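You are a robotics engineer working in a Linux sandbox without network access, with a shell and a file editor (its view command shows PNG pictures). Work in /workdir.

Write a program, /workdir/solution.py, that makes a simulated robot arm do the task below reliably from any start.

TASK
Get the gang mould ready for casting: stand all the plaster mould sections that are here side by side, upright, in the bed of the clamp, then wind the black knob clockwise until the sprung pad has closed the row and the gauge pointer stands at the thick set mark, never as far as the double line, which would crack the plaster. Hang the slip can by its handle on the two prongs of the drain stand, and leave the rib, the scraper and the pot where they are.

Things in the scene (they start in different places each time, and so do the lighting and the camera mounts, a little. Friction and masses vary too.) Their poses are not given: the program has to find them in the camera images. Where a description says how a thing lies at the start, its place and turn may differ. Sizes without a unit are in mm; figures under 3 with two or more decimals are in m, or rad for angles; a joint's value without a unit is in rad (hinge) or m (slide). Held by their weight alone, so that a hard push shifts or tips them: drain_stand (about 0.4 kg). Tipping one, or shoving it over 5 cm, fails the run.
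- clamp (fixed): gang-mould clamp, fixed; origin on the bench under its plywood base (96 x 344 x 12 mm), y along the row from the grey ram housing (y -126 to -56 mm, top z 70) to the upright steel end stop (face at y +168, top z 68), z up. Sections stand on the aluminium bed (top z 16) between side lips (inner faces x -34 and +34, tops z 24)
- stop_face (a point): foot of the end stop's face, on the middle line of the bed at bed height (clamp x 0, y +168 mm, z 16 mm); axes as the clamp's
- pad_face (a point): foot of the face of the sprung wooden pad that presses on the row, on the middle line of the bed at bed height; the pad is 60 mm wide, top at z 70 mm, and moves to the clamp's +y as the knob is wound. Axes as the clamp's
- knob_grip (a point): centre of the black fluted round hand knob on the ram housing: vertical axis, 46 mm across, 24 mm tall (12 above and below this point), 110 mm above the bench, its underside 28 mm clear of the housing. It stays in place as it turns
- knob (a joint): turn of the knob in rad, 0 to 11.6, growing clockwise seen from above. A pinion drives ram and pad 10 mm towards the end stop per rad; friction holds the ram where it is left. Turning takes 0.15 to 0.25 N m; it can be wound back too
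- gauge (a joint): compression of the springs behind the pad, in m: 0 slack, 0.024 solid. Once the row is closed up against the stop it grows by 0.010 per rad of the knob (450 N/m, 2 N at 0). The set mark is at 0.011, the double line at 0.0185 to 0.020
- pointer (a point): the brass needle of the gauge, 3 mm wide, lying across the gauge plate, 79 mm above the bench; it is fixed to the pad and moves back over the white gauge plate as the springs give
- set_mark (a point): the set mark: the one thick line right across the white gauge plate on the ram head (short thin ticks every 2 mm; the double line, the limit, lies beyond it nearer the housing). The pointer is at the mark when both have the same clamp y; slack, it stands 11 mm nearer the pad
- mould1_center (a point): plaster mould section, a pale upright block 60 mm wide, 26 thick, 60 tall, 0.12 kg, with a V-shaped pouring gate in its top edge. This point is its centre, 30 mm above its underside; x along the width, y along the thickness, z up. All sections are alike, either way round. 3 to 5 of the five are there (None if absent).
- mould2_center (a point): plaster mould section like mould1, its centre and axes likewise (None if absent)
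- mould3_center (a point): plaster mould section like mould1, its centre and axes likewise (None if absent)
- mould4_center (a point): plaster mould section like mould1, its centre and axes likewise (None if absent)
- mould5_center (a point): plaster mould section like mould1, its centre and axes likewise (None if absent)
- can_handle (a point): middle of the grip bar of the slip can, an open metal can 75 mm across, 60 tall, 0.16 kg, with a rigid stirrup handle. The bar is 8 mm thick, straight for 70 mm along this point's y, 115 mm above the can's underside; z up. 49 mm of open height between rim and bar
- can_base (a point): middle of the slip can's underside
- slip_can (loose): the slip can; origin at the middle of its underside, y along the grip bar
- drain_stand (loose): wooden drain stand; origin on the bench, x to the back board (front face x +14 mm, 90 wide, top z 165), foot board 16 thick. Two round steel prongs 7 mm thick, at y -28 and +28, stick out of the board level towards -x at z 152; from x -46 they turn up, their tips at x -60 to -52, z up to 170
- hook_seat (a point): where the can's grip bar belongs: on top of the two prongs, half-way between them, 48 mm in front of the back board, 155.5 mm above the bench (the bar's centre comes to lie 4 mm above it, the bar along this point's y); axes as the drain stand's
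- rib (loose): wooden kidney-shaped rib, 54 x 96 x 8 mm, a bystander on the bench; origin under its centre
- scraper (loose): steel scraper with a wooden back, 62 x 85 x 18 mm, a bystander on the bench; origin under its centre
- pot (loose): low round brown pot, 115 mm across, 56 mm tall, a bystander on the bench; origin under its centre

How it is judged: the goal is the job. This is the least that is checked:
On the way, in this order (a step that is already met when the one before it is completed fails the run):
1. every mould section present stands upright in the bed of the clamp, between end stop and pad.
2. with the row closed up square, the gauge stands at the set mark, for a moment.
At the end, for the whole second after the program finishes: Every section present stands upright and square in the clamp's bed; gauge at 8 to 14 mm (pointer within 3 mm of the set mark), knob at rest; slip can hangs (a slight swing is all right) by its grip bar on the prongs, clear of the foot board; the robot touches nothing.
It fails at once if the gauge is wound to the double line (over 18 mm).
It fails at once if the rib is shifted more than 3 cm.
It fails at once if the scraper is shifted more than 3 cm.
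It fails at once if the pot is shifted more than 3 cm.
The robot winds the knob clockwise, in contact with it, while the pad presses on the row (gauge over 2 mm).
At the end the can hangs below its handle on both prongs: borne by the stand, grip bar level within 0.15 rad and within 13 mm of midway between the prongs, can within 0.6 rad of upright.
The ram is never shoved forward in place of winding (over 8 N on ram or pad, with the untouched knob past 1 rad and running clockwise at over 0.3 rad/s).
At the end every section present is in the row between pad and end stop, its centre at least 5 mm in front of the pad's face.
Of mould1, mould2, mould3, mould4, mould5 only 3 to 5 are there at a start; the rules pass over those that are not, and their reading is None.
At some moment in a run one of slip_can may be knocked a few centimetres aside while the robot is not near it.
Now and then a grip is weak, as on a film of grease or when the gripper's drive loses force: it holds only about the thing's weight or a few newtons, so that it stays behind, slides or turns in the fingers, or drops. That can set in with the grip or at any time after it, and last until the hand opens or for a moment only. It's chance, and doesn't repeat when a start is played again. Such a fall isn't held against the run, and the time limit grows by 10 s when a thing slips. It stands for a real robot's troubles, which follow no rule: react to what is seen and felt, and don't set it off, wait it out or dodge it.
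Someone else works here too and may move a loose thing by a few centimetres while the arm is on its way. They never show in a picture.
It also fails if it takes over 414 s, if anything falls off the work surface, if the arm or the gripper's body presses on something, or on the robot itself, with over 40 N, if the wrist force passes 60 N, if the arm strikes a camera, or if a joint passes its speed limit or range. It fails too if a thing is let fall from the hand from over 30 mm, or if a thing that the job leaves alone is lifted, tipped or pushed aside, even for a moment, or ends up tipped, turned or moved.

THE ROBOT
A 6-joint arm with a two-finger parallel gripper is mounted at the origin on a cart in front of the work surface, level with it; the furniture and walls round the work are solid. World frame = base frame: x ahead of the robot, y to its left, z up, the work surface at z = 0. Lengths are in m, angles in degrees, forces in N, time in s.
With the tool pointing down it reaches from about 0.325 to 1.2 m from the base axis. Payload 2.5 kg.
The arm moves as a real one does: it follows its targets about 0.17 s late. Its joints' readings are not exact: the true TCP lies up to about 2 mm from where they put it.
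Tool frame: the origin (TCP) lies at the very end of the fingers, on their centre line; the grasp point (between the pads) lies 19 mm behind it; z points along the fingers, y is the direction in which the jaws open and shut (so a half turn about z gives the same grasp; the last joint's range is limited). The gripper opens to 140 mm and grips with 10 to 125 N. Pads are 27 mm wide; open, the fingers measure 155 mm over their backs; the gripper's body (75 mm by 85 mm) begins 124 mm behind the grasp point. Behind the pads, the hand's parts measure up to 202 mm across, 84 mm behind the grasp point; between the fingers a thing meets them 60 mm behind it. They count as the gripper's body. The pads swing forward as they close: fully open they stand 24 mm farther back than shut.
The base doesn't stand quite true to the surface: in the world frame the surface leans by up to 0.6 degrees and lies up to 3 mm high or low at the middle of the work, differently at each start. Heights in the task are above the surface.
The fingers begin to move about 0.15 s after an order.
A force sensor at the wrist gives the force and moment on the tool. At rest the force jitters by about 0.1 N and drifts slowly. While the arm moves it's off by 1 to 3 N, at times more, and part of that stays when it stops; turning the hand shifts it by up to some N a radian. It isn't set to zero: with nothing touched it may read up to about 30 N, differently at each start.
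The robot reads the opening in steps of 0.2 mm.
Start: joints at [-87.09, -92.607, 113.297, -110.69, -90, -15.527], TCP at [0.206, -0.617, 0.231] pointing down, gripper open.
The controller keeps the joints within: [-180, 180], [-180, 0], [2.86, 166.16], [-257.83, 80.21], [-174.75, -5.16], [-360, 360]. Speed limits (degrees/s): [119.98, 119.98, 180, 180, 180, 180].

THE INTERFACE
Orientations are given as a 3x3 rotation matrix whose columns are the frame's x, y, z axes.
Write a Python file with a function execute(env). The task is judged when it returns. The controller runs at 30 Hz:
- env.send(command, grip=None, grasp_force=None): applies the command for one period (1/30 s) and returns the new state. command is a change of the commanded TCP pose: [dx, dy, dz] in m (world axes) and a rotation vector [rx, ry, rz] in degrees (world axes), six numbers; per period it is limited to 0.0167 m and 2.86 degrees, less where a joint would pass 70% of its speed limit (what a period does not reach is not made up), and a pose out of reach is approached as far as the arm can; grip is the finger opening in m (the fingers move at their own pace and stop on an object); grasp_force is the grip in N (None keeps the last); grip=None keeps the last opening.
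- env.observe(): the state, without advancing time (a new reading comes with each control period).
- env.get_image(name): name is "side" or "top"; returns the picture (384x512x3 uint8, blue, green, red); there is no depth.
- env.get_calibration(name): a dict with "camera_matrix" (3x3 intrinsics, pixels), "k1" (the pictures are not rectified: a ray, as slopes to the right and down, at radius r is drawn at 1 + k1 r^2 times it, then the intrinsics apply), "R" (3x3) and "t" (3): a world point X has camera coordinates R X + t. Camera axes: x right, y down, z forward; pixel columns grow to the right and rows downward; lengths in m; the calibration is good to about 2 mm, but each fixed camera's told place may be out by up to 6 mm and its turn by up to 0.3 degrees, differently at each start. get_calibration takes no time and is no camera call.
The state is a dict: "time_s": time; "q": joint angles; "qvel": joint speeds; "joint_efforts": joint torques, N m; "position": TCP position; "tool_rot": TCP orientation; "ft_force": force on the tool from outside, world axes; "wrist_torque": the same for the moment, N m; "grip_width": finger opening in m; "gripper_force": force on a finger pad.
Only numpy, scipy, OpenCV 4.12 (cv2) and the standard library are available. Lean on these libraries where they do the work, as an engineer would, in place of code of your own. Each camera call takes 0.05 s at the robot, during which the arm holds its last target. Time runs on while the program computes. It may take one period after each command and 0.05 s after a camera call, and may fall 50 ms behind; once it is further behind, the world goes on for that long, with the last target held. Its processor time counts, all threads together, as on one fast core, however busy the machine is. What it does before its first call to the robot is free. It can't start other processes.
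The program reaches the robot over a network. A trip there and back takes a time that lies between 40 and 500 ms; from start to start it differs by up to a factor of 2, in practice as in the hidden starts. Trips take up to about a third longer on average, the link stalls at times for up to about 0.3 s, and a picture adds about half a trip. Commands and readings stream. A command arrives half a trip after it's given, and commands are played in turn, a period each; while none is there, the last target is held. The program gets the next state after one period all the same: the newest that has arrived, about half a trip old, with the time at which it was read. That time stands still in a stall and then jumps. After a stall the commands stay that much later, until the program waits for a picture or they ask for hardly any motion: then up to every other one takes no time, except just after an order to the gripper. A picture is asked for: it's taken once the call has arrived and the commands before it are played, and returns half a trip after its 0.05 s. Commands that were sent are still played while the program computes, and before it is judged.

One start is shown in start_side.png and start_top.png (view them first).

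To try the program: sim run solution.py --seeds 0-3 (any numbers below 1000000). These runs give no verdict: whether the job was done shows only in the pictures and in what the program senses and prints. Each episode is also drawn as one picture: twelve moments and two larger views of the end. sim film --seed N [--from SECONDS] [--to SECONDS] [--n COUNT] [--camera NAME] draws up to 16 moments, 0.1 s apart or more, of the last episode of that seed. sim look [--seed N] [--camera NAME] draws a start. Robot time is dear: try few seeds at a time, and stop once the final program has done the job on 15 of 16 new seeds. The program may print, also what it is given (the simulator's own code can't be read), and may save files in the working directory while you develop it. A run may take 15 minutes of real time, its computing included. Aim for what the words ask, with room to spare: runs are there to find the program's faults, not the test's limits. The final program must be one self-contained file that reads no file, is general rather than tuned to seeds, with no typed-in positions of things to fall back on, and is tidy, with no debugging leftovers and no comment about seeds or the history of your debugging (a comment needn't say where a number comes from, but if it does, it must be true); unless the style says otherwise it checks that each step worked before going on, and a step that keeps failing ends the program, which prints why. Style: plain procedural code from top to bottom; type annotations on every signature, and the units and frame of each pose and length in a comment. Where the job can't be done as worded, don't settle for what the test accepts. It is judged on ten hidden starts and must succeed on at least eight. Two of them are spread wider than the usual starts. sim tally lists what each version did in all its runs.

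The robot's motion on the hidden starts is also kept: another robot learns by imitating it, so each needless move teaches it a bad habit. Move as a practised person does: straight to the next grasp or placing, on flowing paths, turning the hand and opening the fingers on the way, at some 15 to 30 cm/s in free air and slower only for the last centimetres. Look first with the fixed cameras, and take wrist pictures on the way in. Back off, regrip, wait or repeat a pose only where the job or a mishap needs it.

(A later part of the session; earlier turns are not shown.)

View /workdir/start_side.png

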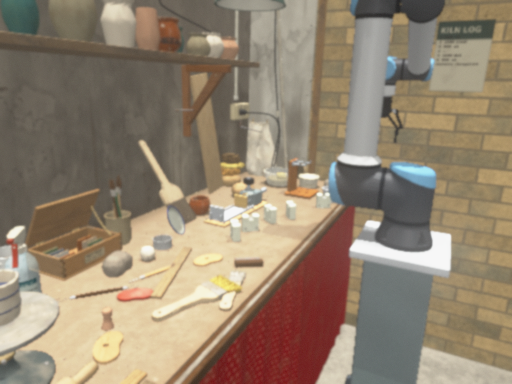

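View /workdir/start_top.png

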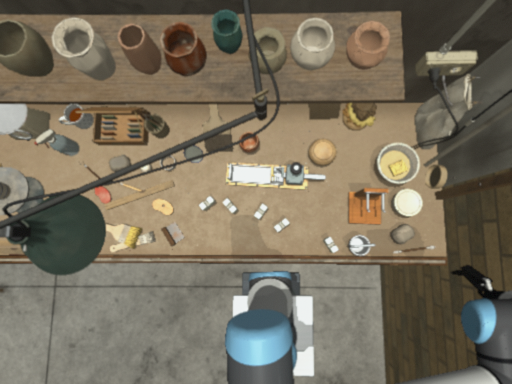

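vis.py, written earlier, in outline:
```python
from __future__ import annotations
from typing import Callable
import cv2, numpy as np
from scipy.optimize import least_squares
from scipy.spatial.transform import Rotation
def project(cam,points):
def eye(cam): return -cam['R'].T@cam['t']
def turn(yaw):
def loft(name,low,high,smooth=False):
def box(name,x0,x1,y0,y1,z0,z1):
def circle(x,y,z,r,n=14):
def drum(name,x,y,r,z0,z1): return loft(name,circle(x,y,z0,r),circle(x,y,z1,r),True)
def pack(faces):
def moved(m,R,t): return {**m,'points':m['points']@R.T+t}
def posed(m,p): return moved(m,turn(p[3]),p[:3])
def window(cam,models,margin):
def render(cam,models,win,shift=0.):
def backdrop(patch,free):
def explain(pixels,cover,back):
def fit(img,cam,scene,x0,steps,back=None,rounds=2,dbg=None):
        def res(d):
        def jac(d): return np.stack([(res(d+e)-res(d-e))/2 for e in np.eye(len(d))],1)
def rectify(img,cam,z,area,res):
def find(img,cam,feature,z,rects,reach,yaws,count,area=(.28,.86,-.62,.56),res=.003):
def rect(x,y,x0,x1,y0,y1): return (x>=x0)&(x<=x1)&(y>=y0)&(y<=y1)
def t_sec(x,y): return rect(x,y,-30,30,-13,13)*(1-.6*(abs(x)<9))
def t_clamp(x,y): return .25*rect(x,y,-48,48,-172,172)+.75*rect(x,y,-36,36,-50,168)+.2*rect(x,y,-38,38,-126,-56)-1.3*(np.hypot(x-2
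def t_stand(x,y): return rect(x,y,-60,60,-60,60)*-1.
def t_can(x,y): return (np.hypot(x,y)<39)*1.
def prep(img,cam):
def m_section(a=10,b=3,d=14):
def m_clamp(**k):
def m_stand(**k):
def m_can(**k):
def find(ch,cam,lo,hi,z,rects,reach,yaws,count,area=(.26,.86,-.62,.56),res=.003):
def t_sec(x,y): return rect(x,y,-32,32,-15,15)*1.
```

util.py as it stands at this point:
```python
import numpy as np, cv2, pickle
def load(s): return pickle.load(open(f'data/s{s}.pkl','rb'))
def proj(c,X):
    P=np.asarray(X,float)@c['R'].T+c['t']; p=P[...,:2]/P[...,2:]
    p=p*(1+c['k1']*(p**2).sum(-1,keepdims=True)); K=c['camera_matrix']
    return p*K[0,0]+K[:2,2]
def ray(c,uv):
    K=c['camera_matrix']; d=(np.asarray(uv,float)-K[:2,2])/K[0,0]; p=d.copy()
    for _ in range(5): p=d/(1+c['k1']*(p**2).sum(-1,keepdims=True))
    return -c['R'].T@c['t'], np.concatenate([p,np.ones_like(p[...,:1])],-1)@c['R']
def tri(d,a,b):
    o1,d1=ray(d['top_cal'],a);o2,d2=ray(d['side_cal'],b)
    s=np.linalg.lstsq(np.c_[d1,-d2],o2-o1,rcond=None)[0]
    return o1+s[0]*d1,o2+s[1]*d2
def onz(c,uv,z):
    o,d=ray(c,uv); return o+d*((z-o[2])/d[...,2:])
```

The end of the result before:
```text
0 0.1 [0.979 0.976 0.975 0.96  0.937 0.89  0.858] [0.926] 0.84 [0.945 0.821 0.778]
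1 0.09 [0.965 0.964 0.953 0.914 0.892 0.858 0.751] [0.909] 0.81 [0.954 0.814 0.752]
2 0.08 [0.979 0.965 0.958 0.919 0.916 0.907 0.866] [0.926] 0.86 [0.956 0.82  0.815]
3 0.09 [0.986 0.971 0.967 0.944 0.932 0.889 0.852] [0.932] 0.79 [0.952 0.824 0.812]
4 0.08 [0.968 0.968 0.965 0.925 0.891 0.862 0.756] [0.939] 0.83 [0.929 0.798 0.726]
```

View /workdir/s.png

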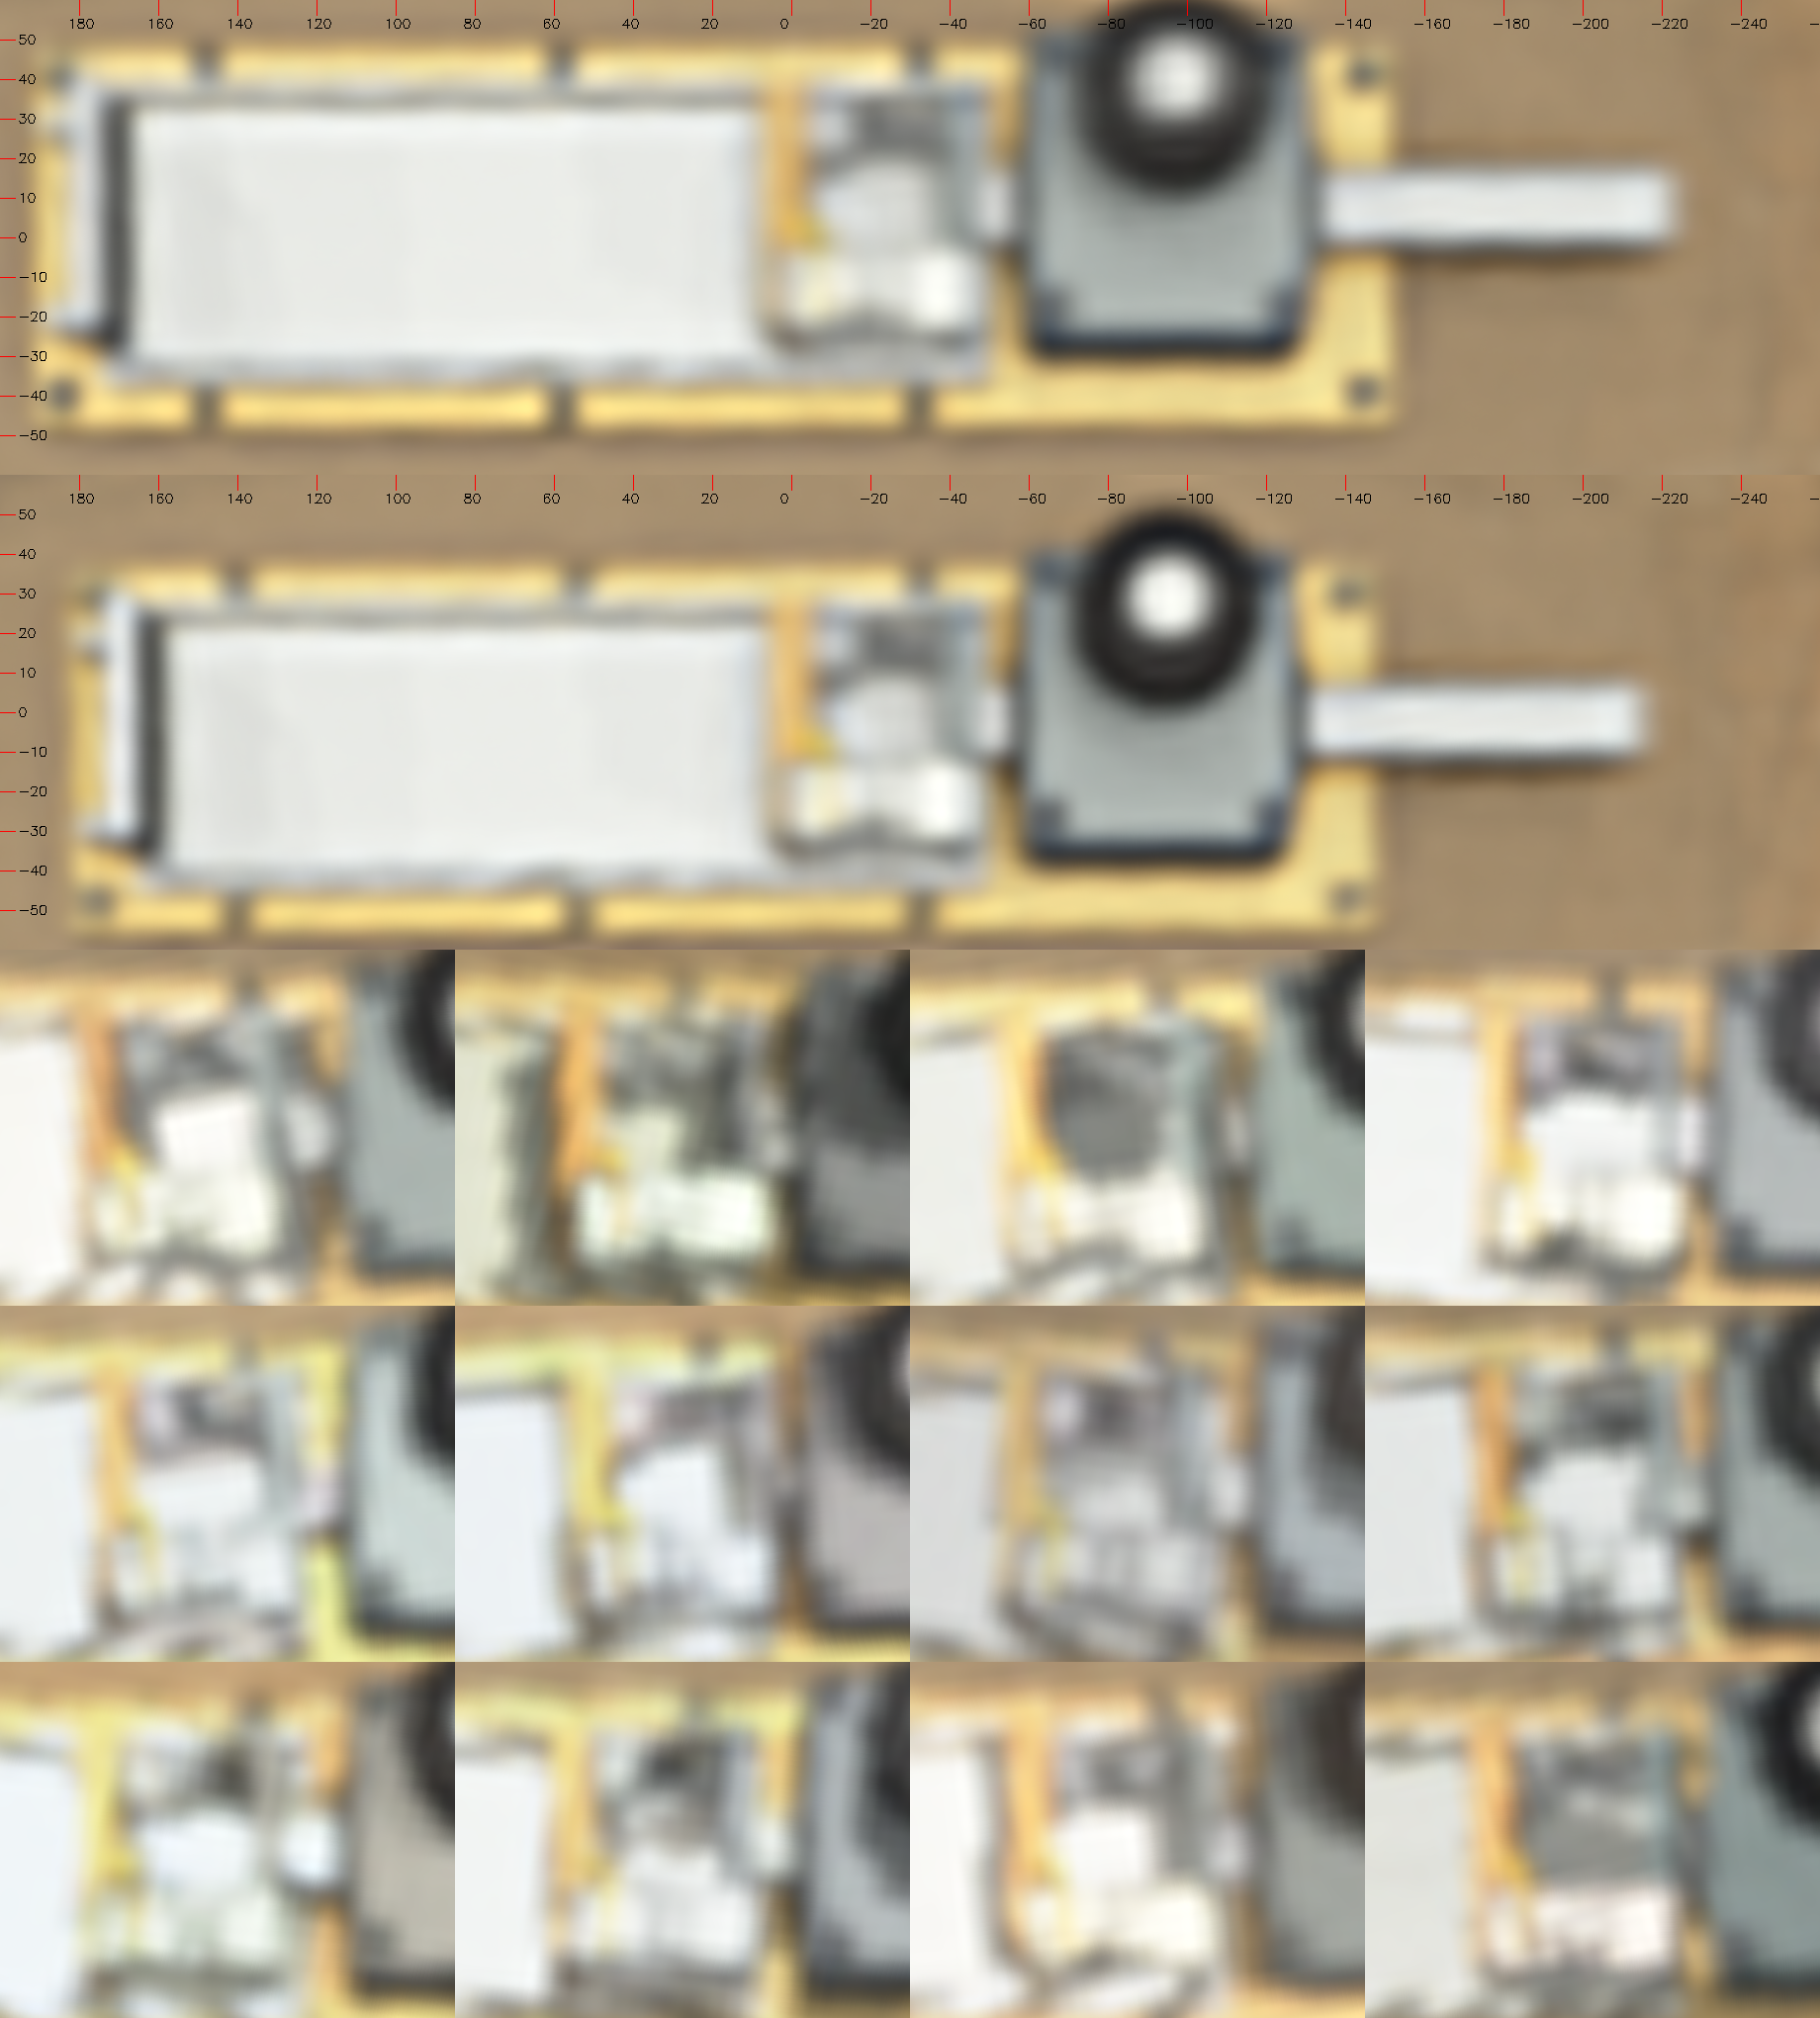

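```bash
cd /workdir; export OMP_NUM_THREADS=1 OPENBLAS_NUM_THREADS=1; cat >> vis.py <<'E'
CL=dict(b0=-150,pad=8,padt=10,stopt=8,stopw=31,lipw=38,bed0=-46,hx0=-33,hx1=38,kx=20,ky=-92,tail=-216,tw=9,tz=56,tx=0,head=-44,headw=30,gy0=-44,gy1=5,gx0=-32,gx1=-13,cap=9,tt=14,stem=8,kr=23)
def m_clamp(**k):
    g=type('G',(),{**CL,**k})
    f=box('base',-48,48,g.b0,g.b0+344,0,12)+box('tail',g.tx-g.tw,g.tx+g.tw,g.tail,-126,g.tz-g.tt,g.tz)+box('house',g.hx0,g.hx1,-126,-56,12,70)
    f+=box('bed',-g.lipw,g.lipw,g.bed0,168,12,16)+box('lip',34,g.lipw,g.bed0,168,16,24)+box('tail',-g.tw,g.tw,-56,g.head,g.tz-g.tt,g.tz)+box('head',-g.headw,g.headw,g.head,g.head+8,18,70)
    f+=box('spring',12,26,g.head+8,g.pad-g.padt,36,52)+box('spring',-26,-12,g.head+8,g.pad-g.padt,36,52)
    f+=box('pad',-30,30,g.pad-g.padt,g.pad,18,70)+box('lip',-g.lipw,-34,g.bed0,168,16,24)+box('gauge',g.gx0,g.gx1,g.gy0,g.gy1,74,77)+box('stop',-g.stopw,g.stopw,168,168+g.stopt,12,68)
    f+=drum('stem',g.kx,g.ky,g.stem,70,98)+drum('knob',g.kx,g.ky,g.kr,98,122)+[('cap',circle(g.kx,g.ky,123,g.cap))]
    return pack(f)
E
cat > t5.py <<'E'
from vis import *; import vis; from util import load; import time,pickle
from multiprocessing import Pool
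np.set_printoptions(precision=1,suppress=True,linewidth=220)
D=pickle.load(open('data/det.pkl','rb'));P=pickle.load(open('data/clamp.pkl','rb'))
def one(a):
    s,mf,G,keys,p,st=a
    d=load(s);c=d['top_cal'];f,ch=prep(d['top'],c);m=mf(**G)
    p,q=fit(f,c,lambda x:([posed(m,[x[0],x[1],0,x[2]])],0),p[[0,1,3]],[.001,.001,st])
    g=[]
    x,q2=fit(f,c,lambda x:([posed(mf(**{**G,**dict(zip(keys,x[3:]))}),[x[0],x[1],0,x[2]])],0),[*p,*[G[k] for k in keys]],[.001,.001,st]+[1.2]*len(keys),dbg=g)
    return x[3:],q2,g[0],np.array([x[0],x[1],0,x[2]])
def run(mf,G,keys,poses,st,it=2):
    for _ in range(it):
        with Pool(4) as p: r=p.map(one,[(s,mf,G,keys,q,st) for s,q in poses])
        R=np.array([a[0] for a in r]); G.update(zip(keys,np.median(R,0).round(1).tolist()))
        print({k:(G[k],float(v)) for k,v in zip(keys,R.std(0).round(1))},np.round([a[1] for a in r],2).tolist())
    return r
r=run(m_clamp,CL,['b0','pad','padt','stopt','stopw','lipw','hx0','hx1','kx','ky','tail','tw','tx','head','gy1','gx0','gx1','cap','kr'],[(s,P[s]+[0,-.002,0,0]) for s in range(24)],.005,3)
pickle.dump({s:a[3] for s,a in enumerate(r)},open('data/clamp2.pkl','wb'))
ims=[a[2] for a in r[:3]]
r=run(m_stand,ST,['x0','x1','w','bt'],[(s,D[s][2][0][1]+[.03*np.cos(D[s][2][0][1][3]),.03*np.sin(D[s][2][0][1][3]),0,0]) for s in range(24)],.015)
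pickle.dump({s:a[3] for s,a in enumerate(r)},open('data/stand.pkl','wb'))
ims+=[a[2] for a in r[:2]]
SE=dict(a=10,b=3,d=14)
r=run(m_section,SE,['a','b'],[(s,D[s][0][k][1]) for s in range(24) for k in (0,1)],.04)
ims+=[a[2] for a in r[:2]]
cv2.imwrite('s.png',np.vstack([cv2.resize(cv2.copyMakeBorder(g,0,0,0,400,0)[:,:400],None,fx=4,fy=4) for g in ims]))
E
time python3 t5.py
```

View /workdir/s.png

```text
{'b0': (-151.4, 2.4), 'pad': (8.1, 4.1), 'padt': (10.9, 3.2), 'stopt': (7.6, 1.4), 'stopw': (31.5, 0.7), 'lipw': (38.0, 0.3), 'hx0': (-31.8, 1.8), 'hx1': (37.9, 1.3), 'kx': (18.2, 0.6), 'ky': (-91.3, 0.7), 'tail': (-214.6, 3.4), 'tw': (9.0, 0.6), 'tx': (-0.4, 0.7), 'head': (-44.7, 3.6), 'gy1': (3.3, 4.0), 'gx0': (-35.5, 2.8), 'gx1': (-14.9, 1.7), 'cap': (9.6, 0.3), 'kr': (23.8, 0.7)} [0.94, 0.93, 0.86, 0.94, 0.95, 0.94, 0.94, 0.95, 0.95, 0.93, 0.95, 0.89, 0.95, 0.96, 0.94, 0.94, 0.94, 0.95, 0.95, 0.95, 0.84, 0.91, 0.94, 0.84]
{'b0': (-151.2, 3.5), 'pad': (7.9, 3.9), 'padt': (11.4, 4.1), 'stopt': (7.5, 1.4), 'stopw': (31.6, 0.8), 'lipw': (38.0, 0.4), 'hx0': (-32.1, 1.6), 'hx1': (37.8, 1.4), 'kx': (18.2, 0.8), 'ky': (-91.4, 0.6), 'tail': (-214.6, 3.1), 'tw': (9.0, 0.5), 'tx': (-0.4, 0.9), 'head': (-45.0, 3.0), 'gy1': (3.9, 3.1), 'gx0': (-35.8, 2.0), 'gx1': (-15.0, 1.7), 'cap': (9.7, 0.3), 'kr': (23.8, 0.7)} [0.94, 0.93, 0.86, 0.95, 0.95, 0.94, 0.94, 0.94, 0.94, 0.93, 0.95, 0.88, 0.94, 0.96, 0.94, 0.94, 0.94, 0.95, 0.95, 0.95, 0.85, 0.9, 0.94, 0.84]
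{'b0': (-151.2, 2.4), 'pad': (7.9, 3.6), 'padt': (11.4, 3.7), 'stopt': (7.5, 1.3), 'stopw': (31.6, 0.7), 'lipw': (38.0, 0.4), 'hx0': (-32.1, 1.6), 'hx1': (37.6, 0.9), 'kx': (18.3, 0.6), 'ky': (-91.4, 0.5), 'tail': (-214.6, 2.9), 'tw': (9.0, 0.6), 'tx': (-0.4, 0.8), 'head': (-45.1, 2.5), 'gy1': (3.9, 3.5), 'gx0': (-35.8, 2.4), 'gx1': (-14.7, 1.3), 'cap': (9.7, 0.3), 'kr': (23.8, 0.7)} [0.94, 0.93, 0.86, 0.94, 0.96, 0.94, 0.94, 0.94, 0.95, 0.93, 0.95, 0.88, 0.94, 0.96, 0.94, 0.94, 0.94, 0.95, 0.95, 0.95, 0.85, 0.9, 0.94, 0.84]
{'x0': (-91.8, 1.0), 'x1': (32.1, 3.2), 'w': (63.5, 1.1), 'bt': (28.0, 1.1)} [0.96, 0.88, 0.96, 0.95, 0.96, 0.95, 0.89, 0.94, 0.97, 0.86, 0.95, 0.91, 0.96, 0.96, 0.96, 0.95, 0.91, 0.84, 0.97, 0.96, 0.97, 0.94, 0.96, 0.95]
{'x0': (-92.0, 0.5), 'x1': (32.3, 3.0), 'w': (63.6, 0.9), 'bt': (28.0, 0.9)} [0.96, 0.88, 0.96, 0.95, 0.96, 0.95, 0.89, 0.94, 0.97, 0.87, 0.96, 0.91, 0.96, 0.96, 0.96, 0.95, 0.91, 0.84, 0.97, 0.96, 0.97, 0.94, 0.96, 0.95]
{'a': (10.0, 0.8), 'b': (3.0, 0.9)} [0.97, 0.96, 0.96, 0.97, 0.97, 0.97, 0.97, 0.98, 0.98, 0.98, 0.97, 0.97, 0.98, 0.97, 0.98, 0.98, 0.97, 0.98, 0.98, 0.98, 0.97, 0.97, 0.99, 0.97, 0.97, 0.99, 0.98, 0.98, 0.97, 0.97, 0.98, 0.98, 0.97, 0.97, 0.98, 0.97, 0.98, 0.98, 0.96, 0.97, 0.98, 0.97, 0.96, 0.96, 0.96, 0.98, 0.97, 0.98]
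{'a': (10.0, 0.8), 'b': (3.0, 0.9)} [0.97, 0.96, 0.96, 0.97, 0.97, 0.97, 0.97, 0.98, 0.98, 0.98, 0.97, 0.97, 0.98, 0.97, 0.98, 0.98, 0.97, 0.98, 0.98, 0.98, 0.97, 0.97, 0.99, 0.97, 0.97, 0.99, 0.98, 0.98, 0.97, 0.97, 0.98, 0.98, 0.97, 0.97, 0.98, 0.97, 0.98, 0.98, 0.96, 0.97, 0.98, 0.97, 0.96, 0.96, 0.96, 0.98, 0.97, 0.98]

real	0m15.177s
user	0m50.792s
sys	0m1.044s
```

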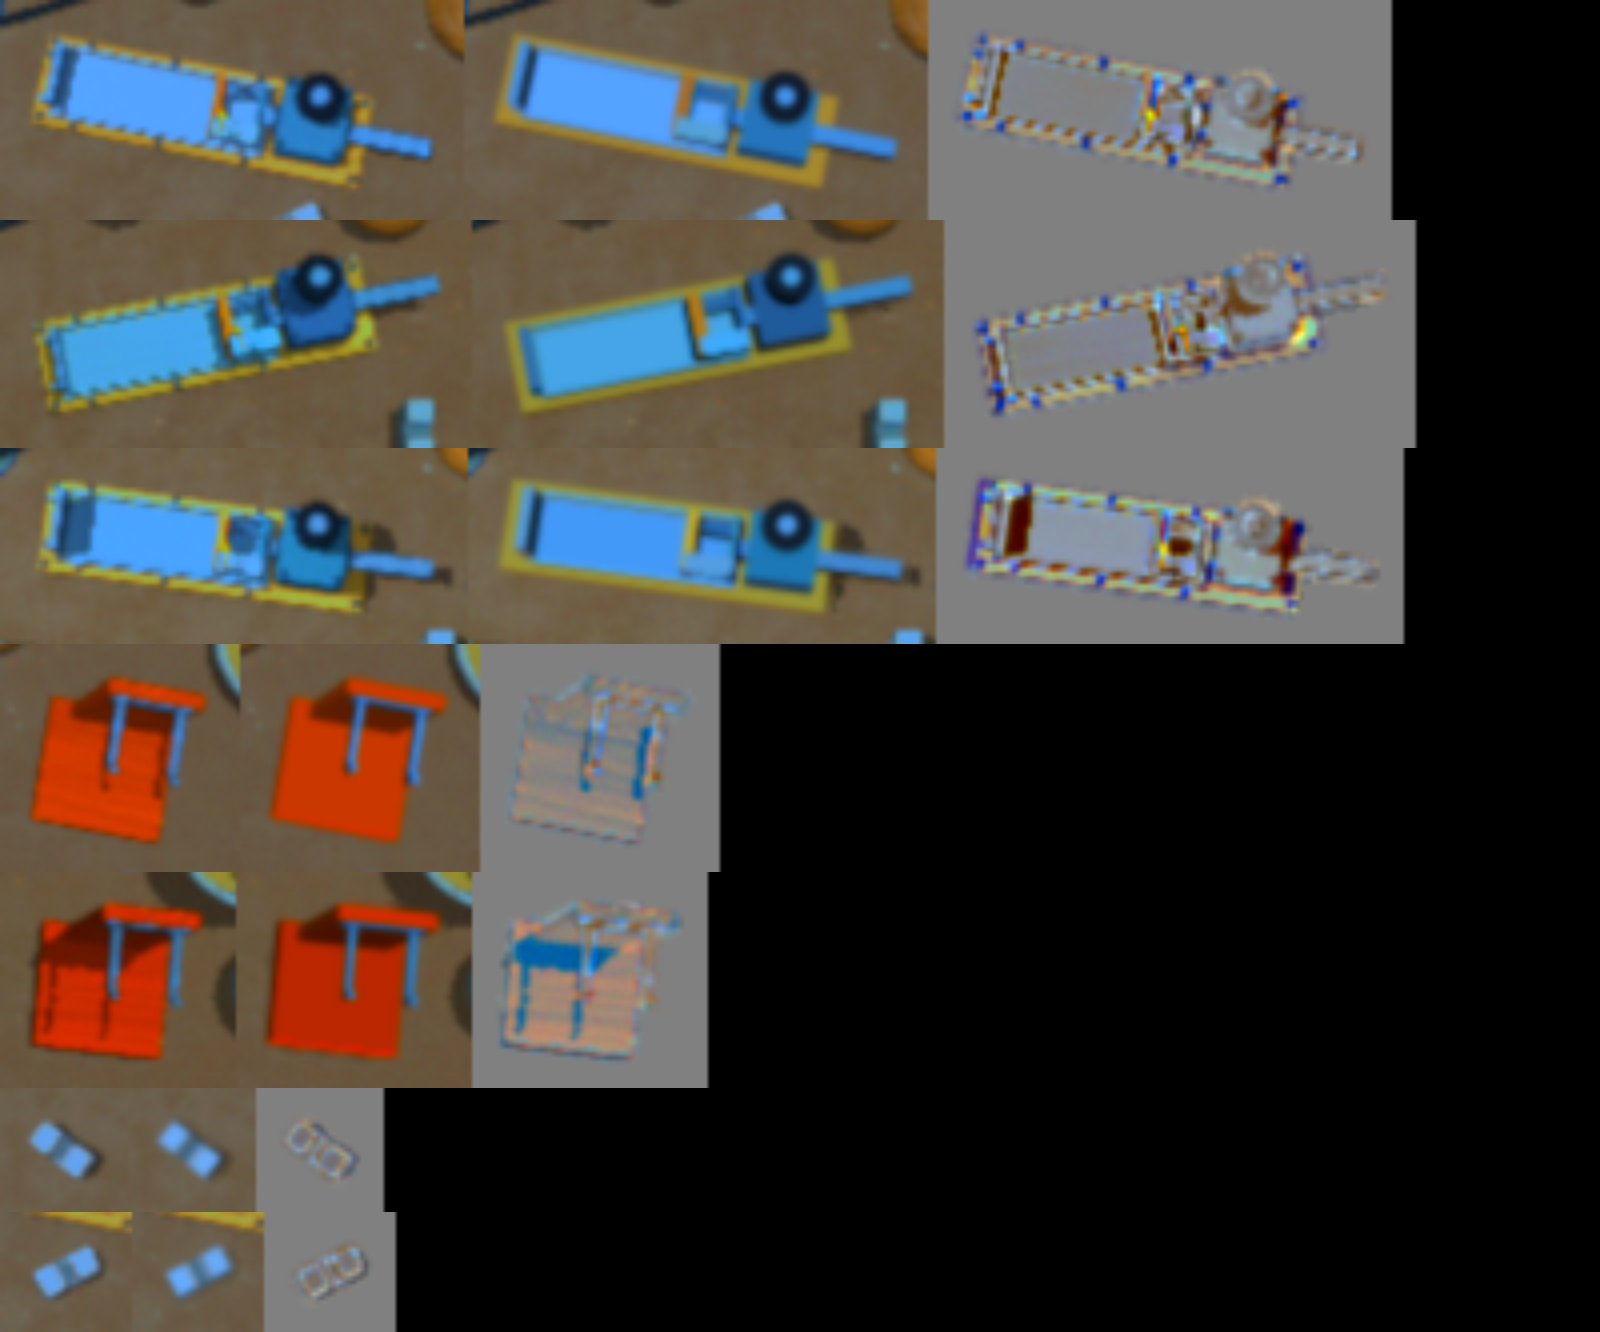

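```bash
cd /workdir; export OMP_NUM_THREADS=1 OPENBLAS_NUM_THREADS=1; cat >> vis.py <<'E'
CL.update(b0=-151.2,pad=8,padt=11,stopt=7.5,stopw=31.5,hx0=-32,hx1=37.7,kx=18.2,ky=-91.4,tail=-214.6,head=-45,gy1=4,gx0=-35.5,gx1=-15,cap=9.7,kr=23.5)
ST.update(x0=-92,x1=32,w=63.5)
def slab(name,o,w):
    o=np.array(o,float)
    if cv2.contourArea(o.astype(np.float32),True)<0:o=o[::-1]
    n=len(o)
    return [(name,v) for _,v in loft(name,np.c_[o[:,0],np.full(n,w),o[:,1]]*MM,np.c_[o[:,0],np.full(n,-w),o[:,1]]*MM)]
GR=dict(t=7.5,pw=13.5,h1=66,h2=78,bo=26,i0=7,i1=18,it=4,iw=17,o0=22,o1=62,ot=4.5,ow=13.5,k0=155,k1=172,ko=66,kw=13,bx=37.5,by=37.5,bz=143)
def m_grip(w=84,**k):
    g=type('G',(),{**GR,**k}); b=100-np.sqrt(1e4-(w/2-5)**2); a=w/2;f=[]
    for s in (1,-1):
        S=lambda n,o,ww:slab(n,np.array(o)*[s,1],ww)
        f+=S('k',[[g.bx,g.k0],[g.ko,g.k0],[g.ko,g.k1],[g.bx,g.k1]],g.kw)
        f+=S('b',[[a,b],[a+g.t,b],[a+g.t,b+g.h1],[a+g.bo,b+g.h1],[a+g.bo,b+g.h2],[a,b+g.h2]],g.pw)
        f+=S('b',[[a+g.i0-g.it,b+72],[a+g.i0+g.it,b+72],[g.i1+g.it,155],[g.i1-g.it,155]],g.iw)
        f+=S('b',[[a+g.o0-g.ot,b+72],[a+g.o0+g.ot,b+72],[g.o1+g.ot,g.k0],[g.o1-g.ot,g.k0]],g.ow)
    f+=slab('b',[[-g.bx,g.bz],[g.bx,g.bz],[g.bx,215],[-g.bx,215]],g.by)
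    return pack(f)
E
cat > t6.py <<'E'
from vis import *; import pickle
np.set_printoptions(precision=2,suppress=True,linewidth=220)
log,pics=pickle.load(open('data/exp1.pkl','rb'))
q=np.radians(pics[1]['s']['q'])
T=np.eye(4)
for th,d,a,al in zip(q,[.1807,0,0,.17415,.11985,.11655],[0,-.6127,-.57155,0,0,0],[np.pi/2,0,0,np.pi/2,-np.pi/2,0]):
    c,s,ca,sa=np.cos(th),np.sin(th),np.cos(al),np.sin(al)
    T=T@np.array([[c,-s*ca,s*sa,a*c],[s,c*ca,-c*sa,a*s],[0,sa,ca,d],[0,0,0,1]]);print(T[:3,3]*1e3)
print(pics[1]['p'])
c=pics[0]['side_cal'];bg=pics[0]['side'];keys=list(GR);use=[1,3,5,6]
def pose(d):return [*d['p'],np.radians(d['yaw'])]
sh={}
for i in use:
    m=posed(m_grip(),pose(pics[i]));sh[i],q=fit(pics[i]['side'],c,lambda x:([m],x),[0,0],[.4,.4],back=bg,rounds=4);print(i,sh[i],q)
def res(x):
    out=[];m=m_grip(**dict(zip(keys,x[:len(keys)])))
    for j,i in enumerate(use):
        mm=posed(m,pose(pics[i]));w,mask=W[i];u0,v0,u1,v1=w
        out.append(explain(pics[i]['side'][v0:v1,u0:u1][mask].astype(np.float32),render(c,[mm],w,x[len(keys)+2*j:][:2]/4)[0][mask],bg[v0:v1,u0:u1][mask].astype(np.float32))[0].ravel())
    return np.r_[np.concatenate(out),(x[:len(keys)]-x0[:len(keys)])*6].astype(float)
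W={}
for i in use:
    mm=posed(m_grip(),pose(pics[i]));w=window(c,[mm],4);mask=cv2.dilate((render(c,[mm],w,sh[i])[0][...,0]<.9).astype(np.uint8),np.ones((3,3)))>0;mask[:10]=0;W[i]=w,mask
x0=np.r_[list(GR.values()),np.concatenate([sh[i]*4 for i in use])]
r=least_squares(res,x0,lambda x:np.stack([(res(x+e)-res(x-e))/2 for e in np.eye(len(x))],1),loss='soft_l1',f_scale=10,max_nfev=15)
G=dict(zip(keys,r.x.round(1).tolist()));print(G,r.x[len(keys):]/4)
g=[]
for i in (1,2,3,4,5,6):
    m=posed(m_grip(**G),pose(pics[i]));print(i,fit(pics[i]['side'],c,lambda x:([m],x),sh[1],[.4,.4],back=bg,dbg=g))
ims=[cv2.resize(cv2.copyMakeBorder(a,0,90,0,400,0)[:80,:170],None,fx=5,fy=5) for a in g]
cv2.imwrite('s.png',np.vstack([np.hstack(ims[i:i+2]) for i in (0,2,4)]))
ims=[]
for d in pics[1:7]:
    u,v=project(c,d['p']+[0,0,.4]).astype(int)
    o=cv2.resize(d['side'][v-20:v+20,u-20:u+20],None,fx=8,fy=8,interpolation=cv2.INTER_CUBIC)
    for z in np.arange(.36,.46,.01):
        p=((project(c,d['p']+[0,0,z])+sh[1]-[u-20,v-20]+.5)*8).astype(int);cv2.circle(o,tuple(map(int,p)),2,(0,0,255),-1)
    ims.append(o)
cv2.imwrite('m.png',np.hstack(ims))
E
python3 t6.py
```

View /workdir/s.png

View /workdir/m.png

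```text
[  0.    0.  180.7]
[  99.55 -154.7   765.13]
[-189.06  293.8   559.65]
[-335.51  199.56  559.65]
[-400.37  300.34  559.65]
[-400.37  300.34  443.1 ]
[ 0.4 -0.3  0.2]
1 [-0.28  1.16] 0.6388441112683481
3 [0.02 1.15] 0.5537187643448237
5 [-0.06  0.37] 0.6501541859852422
6 [-0.19 -0.57] 0.3293654895370217
{'t': 7.9, 'pw': 9.7, 'h1': 62.6, 'h2': 76.8, 'bo': 16.8, 'i0': 7.3, 'i1': 17.9, 'it': 4.3, 'iw': 12.0, 'o0': 24.9, 'o1': 57.2, 'ot': 3.3, 'ow': 13.3, 'k0': 152.7, 'k1': 172.6, 'ko': 74.4, 'kw': -1.1, 'bx': 30.3, 'by': 14.7, 'bz': 142.6} [-0.31  1.69 -0.19  1.99 -0.18  1.68 -0.13  1.97]
1 (array([-0.33,  1.35]), np.float64(0.8019511183822013))
2 (array([-0.27,  1.17]), np.float64(0.7486248392085006))
3 (array([-0.16,  1.46]), np.float64(0.7519608721908067))
4 (array([0.02, 1.5 ]), np.float64(0.576174217159541))
5 (array([-0.17,  1.22]), np.float64(0.8443209479659961))
6 (array([-0.1 ,  1.19]), np.float64(0.6060766584228029))
```

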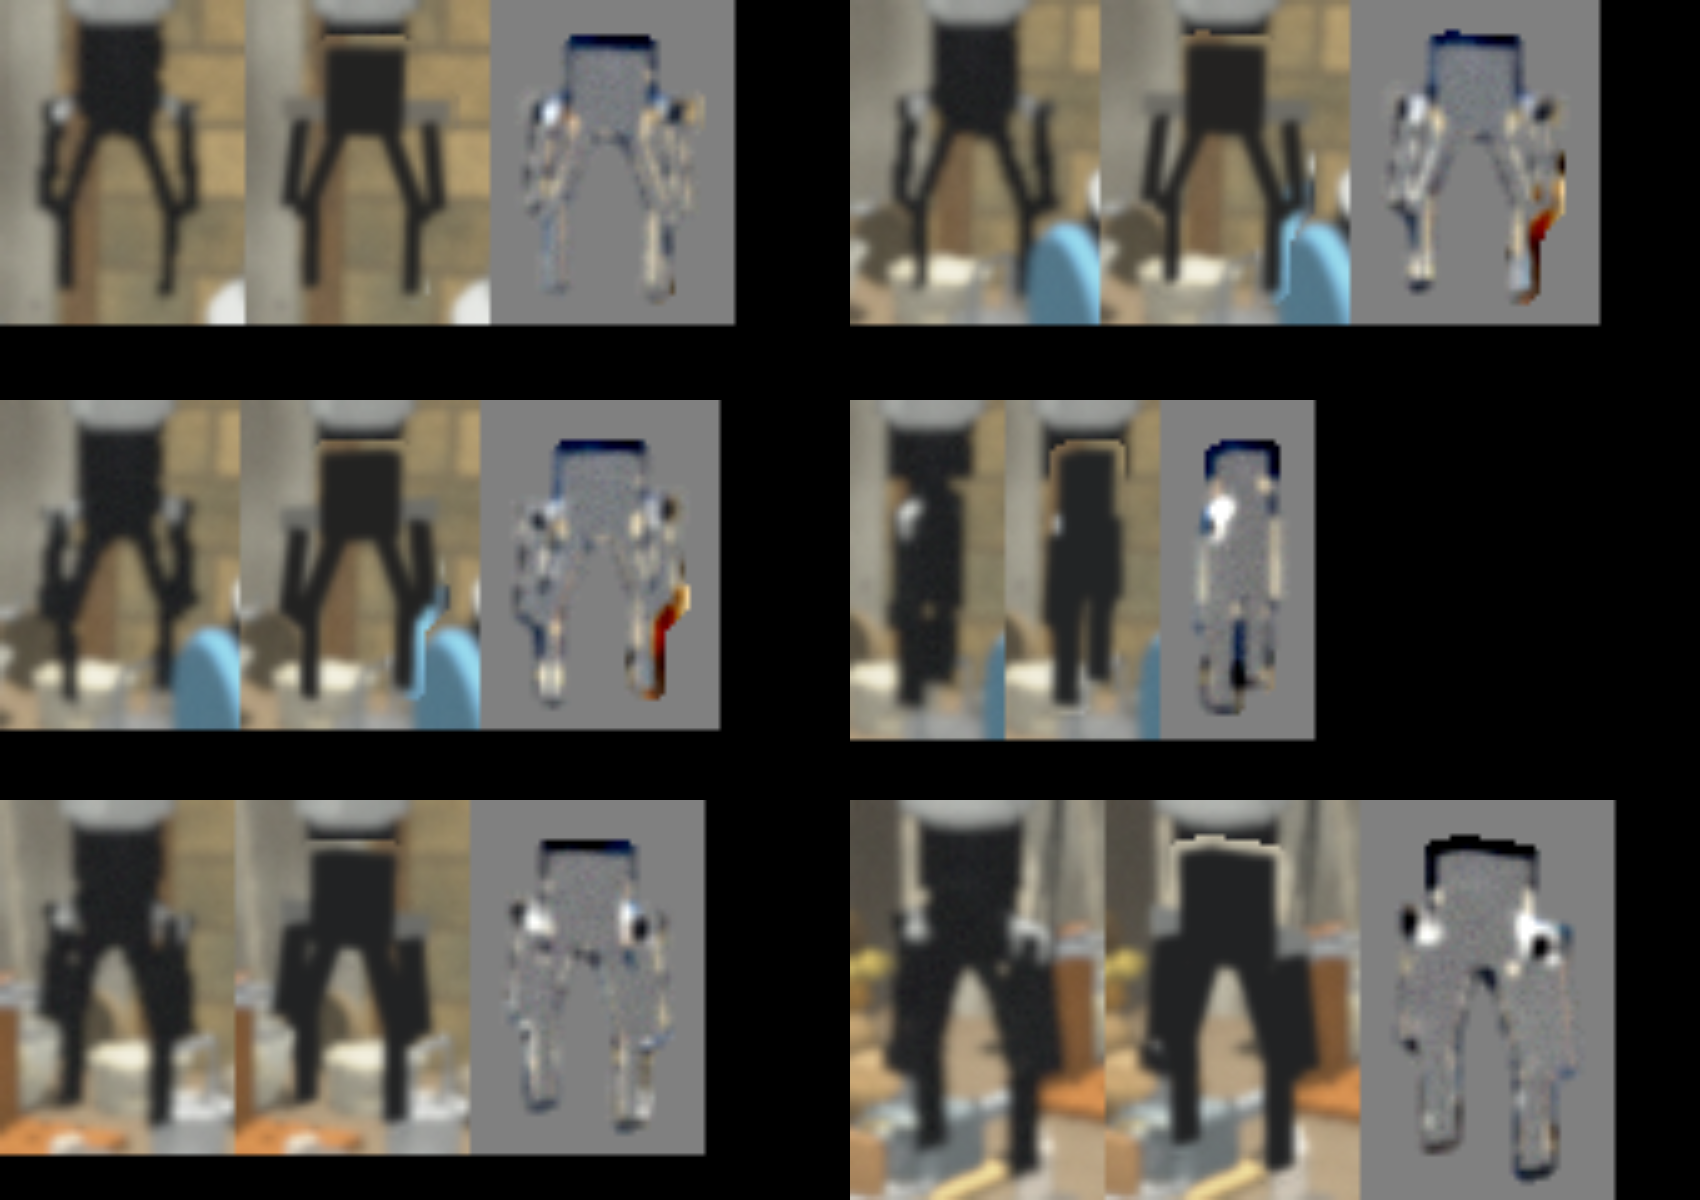

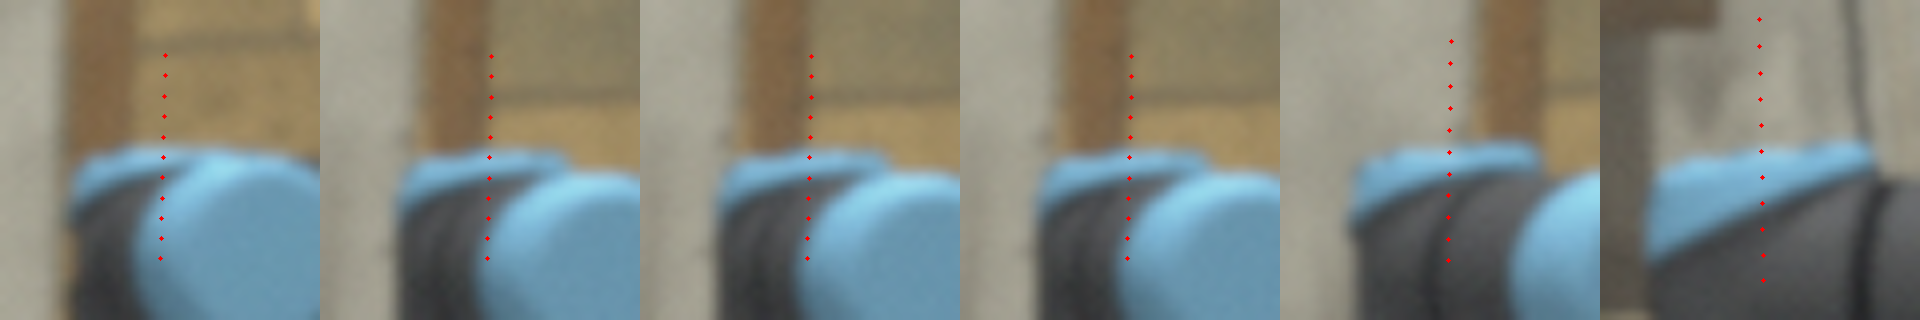

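```bash
cd /workdir; cat vis.py > exp2.py; cat >> exp2.py <<'E'
import pickle,time
def execute(env):
    s=env.observe(); log=[]; pics=[]
    st={'p':s['position'].copy(),'yaw':np.degrees(np.arctan2(s['tool_rot'][1,1],s['tool_rot'][0,1]))}
    def send(p,yaw,g=None,f=None):
        s=env.send([*(p-st['p']),0,0,yaw-st['yaw']],g,f); st['p']=p.copy(); st['yaw']=yaw
        log.append((p.copy(),yaw,g,s)); return s
    def go(p,yaw,g=None,v=.3):
        p=np.array(p,float);p0=st['p'].copy();y0=st['yaw'];yaw=y0+(yaw-y0+90)%180-90
        n=int(30*1.57*max(np.linalg.norm(p-p0)/v,abs(yaw-y0)/80))+3
        for i in range(1,n+1):
            u=.5-.5*np.cos(np.pi*i/n); send(p0+(p-p0)*u,y0+(yaw-y0)*u,g)
    def hold(n,g=None):
        for i in range(n): s=send(st['p'],st['yaw'],g)
        return s
    def pic():
        a=env.get_image('top');b=env.get_image('side');s=hold(1)
        pics.append(dict(top=a,side=b,s=s,p=st['p'].copy(),yaw=st['yaw'],top_cal=env.get_calibration('top'),side_cal=env.get_calibration('side')))
    pic();c=pics[0]['top_cal'];f,ch=prep(pics[0]['top'],c)
    S=[p for a,p in find(ch,c,-.02,.22,.045,t_sec,(42,42),np.radians(np.arange(0,180,10)),5) if a>.9 and p[1]<.45]
    K=find(ch,c,.15,.4,.045,t_can,(54,54),[0],1)[0][1]
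    T=find(ch,c,-.7,-.35,.016,t_stand,(85,85),np.radians(np.arange(-45,45,5)),1)[0][1]
    S.sort(key=lambda p:p[1])
    go([.42,-.2,.2],-170,.084)
    for p in S: go([p[0],p[1],.10],np.degrees(p[3]),.084);hold(4);pic()
    go([.55,0,.2],0);go([K[0],K[1],.2],0);go([K[0],K[1],.135],0);hold(4);pic();go([K[0],K[1],.2],0);go([T[0]-.04,T[1],.2],0);hold(4);pic()
    pickle.dump((log,pics,S,K,T),open('data/g_%d.pkl'%time.time_ns(),'wb'))
E
for s in 1 2 3 4 5 6 7 8; do sim run exp2.py --seeds $s | head -2; mv data/g_* data/e$s.pkl; done
```

```text
seed 1: ran (28.17 s, 0.07 s of it while the program computed)
  peaks (forces smoothed over 0.04 s; joint_speed as a share of its limit): {'wrist_N': 2.09, 'joint_speed': 0.43}
seed 2: ran (29.92 s, 0.05 s of it while the program computed)
  peaks (forces smoothed over 0.04 s; joint_speed as a share of its limit): {'wrist_N': 1.59, 'joint_speed': 0.37}; upsets: ['mould1 was moved 19 mm at 8.1 s']
seed 3: ran (28.14 s, 0.05 s of it while the program computed)
  peaks (forces smoothed over 0.04 s; joint_speed as a share of its limit): {'wrist_N': 1.56, 'joint_speed': 0.46}; upsets: ['mould1 was moved 25 mm at 3.3 s']
seed 4: ran (24.31 s, 0.06 s of it while the program computed)
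  peaks (forces smoothed over 0.04 s; joint_speed as a share of its limit): {'wrist_N': 1.56, 'joint_speed': 0.47}
seed 5: ran (25.25 s, 0.07 s of it while the program computed)
  peaks (forces smoothed over 0.04 s; joint_speed as a share of its limit): {'wrist_N': 1.56, 'joint_speed': 0.49}; upsets: ['slip_can knocked at 18.3 s']
seed 6: ran (27.87 s, 0.06 s of it while the program computed)
  peaks (forces smoothed over 0.04 s; joint_speed as a share of its limit): {'wrist_N': 1.91, 'joint_speed': 0.54}; upsets: ['slip_can knocked at 7.5 s']
seed 7: ran (22.41 s, 0.06 s of it while the program computed)
  peaks (forces smoothed over 0.04 s; joint_speed as a share of its limit): {'wrist_N': 1.57, 'joint_speed': 0.5}; upsets: ['slip_can knocked at 10.9 s']
seed 8: ran (25.43 s, 0.07 s of it while the program computed)
  peaks (forces smoothed over 0.04 s; joint_speed as a share of its limit): {'wrist_N': 1.68, 'joint_speed': 0.51}; upsets: ['slip_can knocked at 21.9 s']
```

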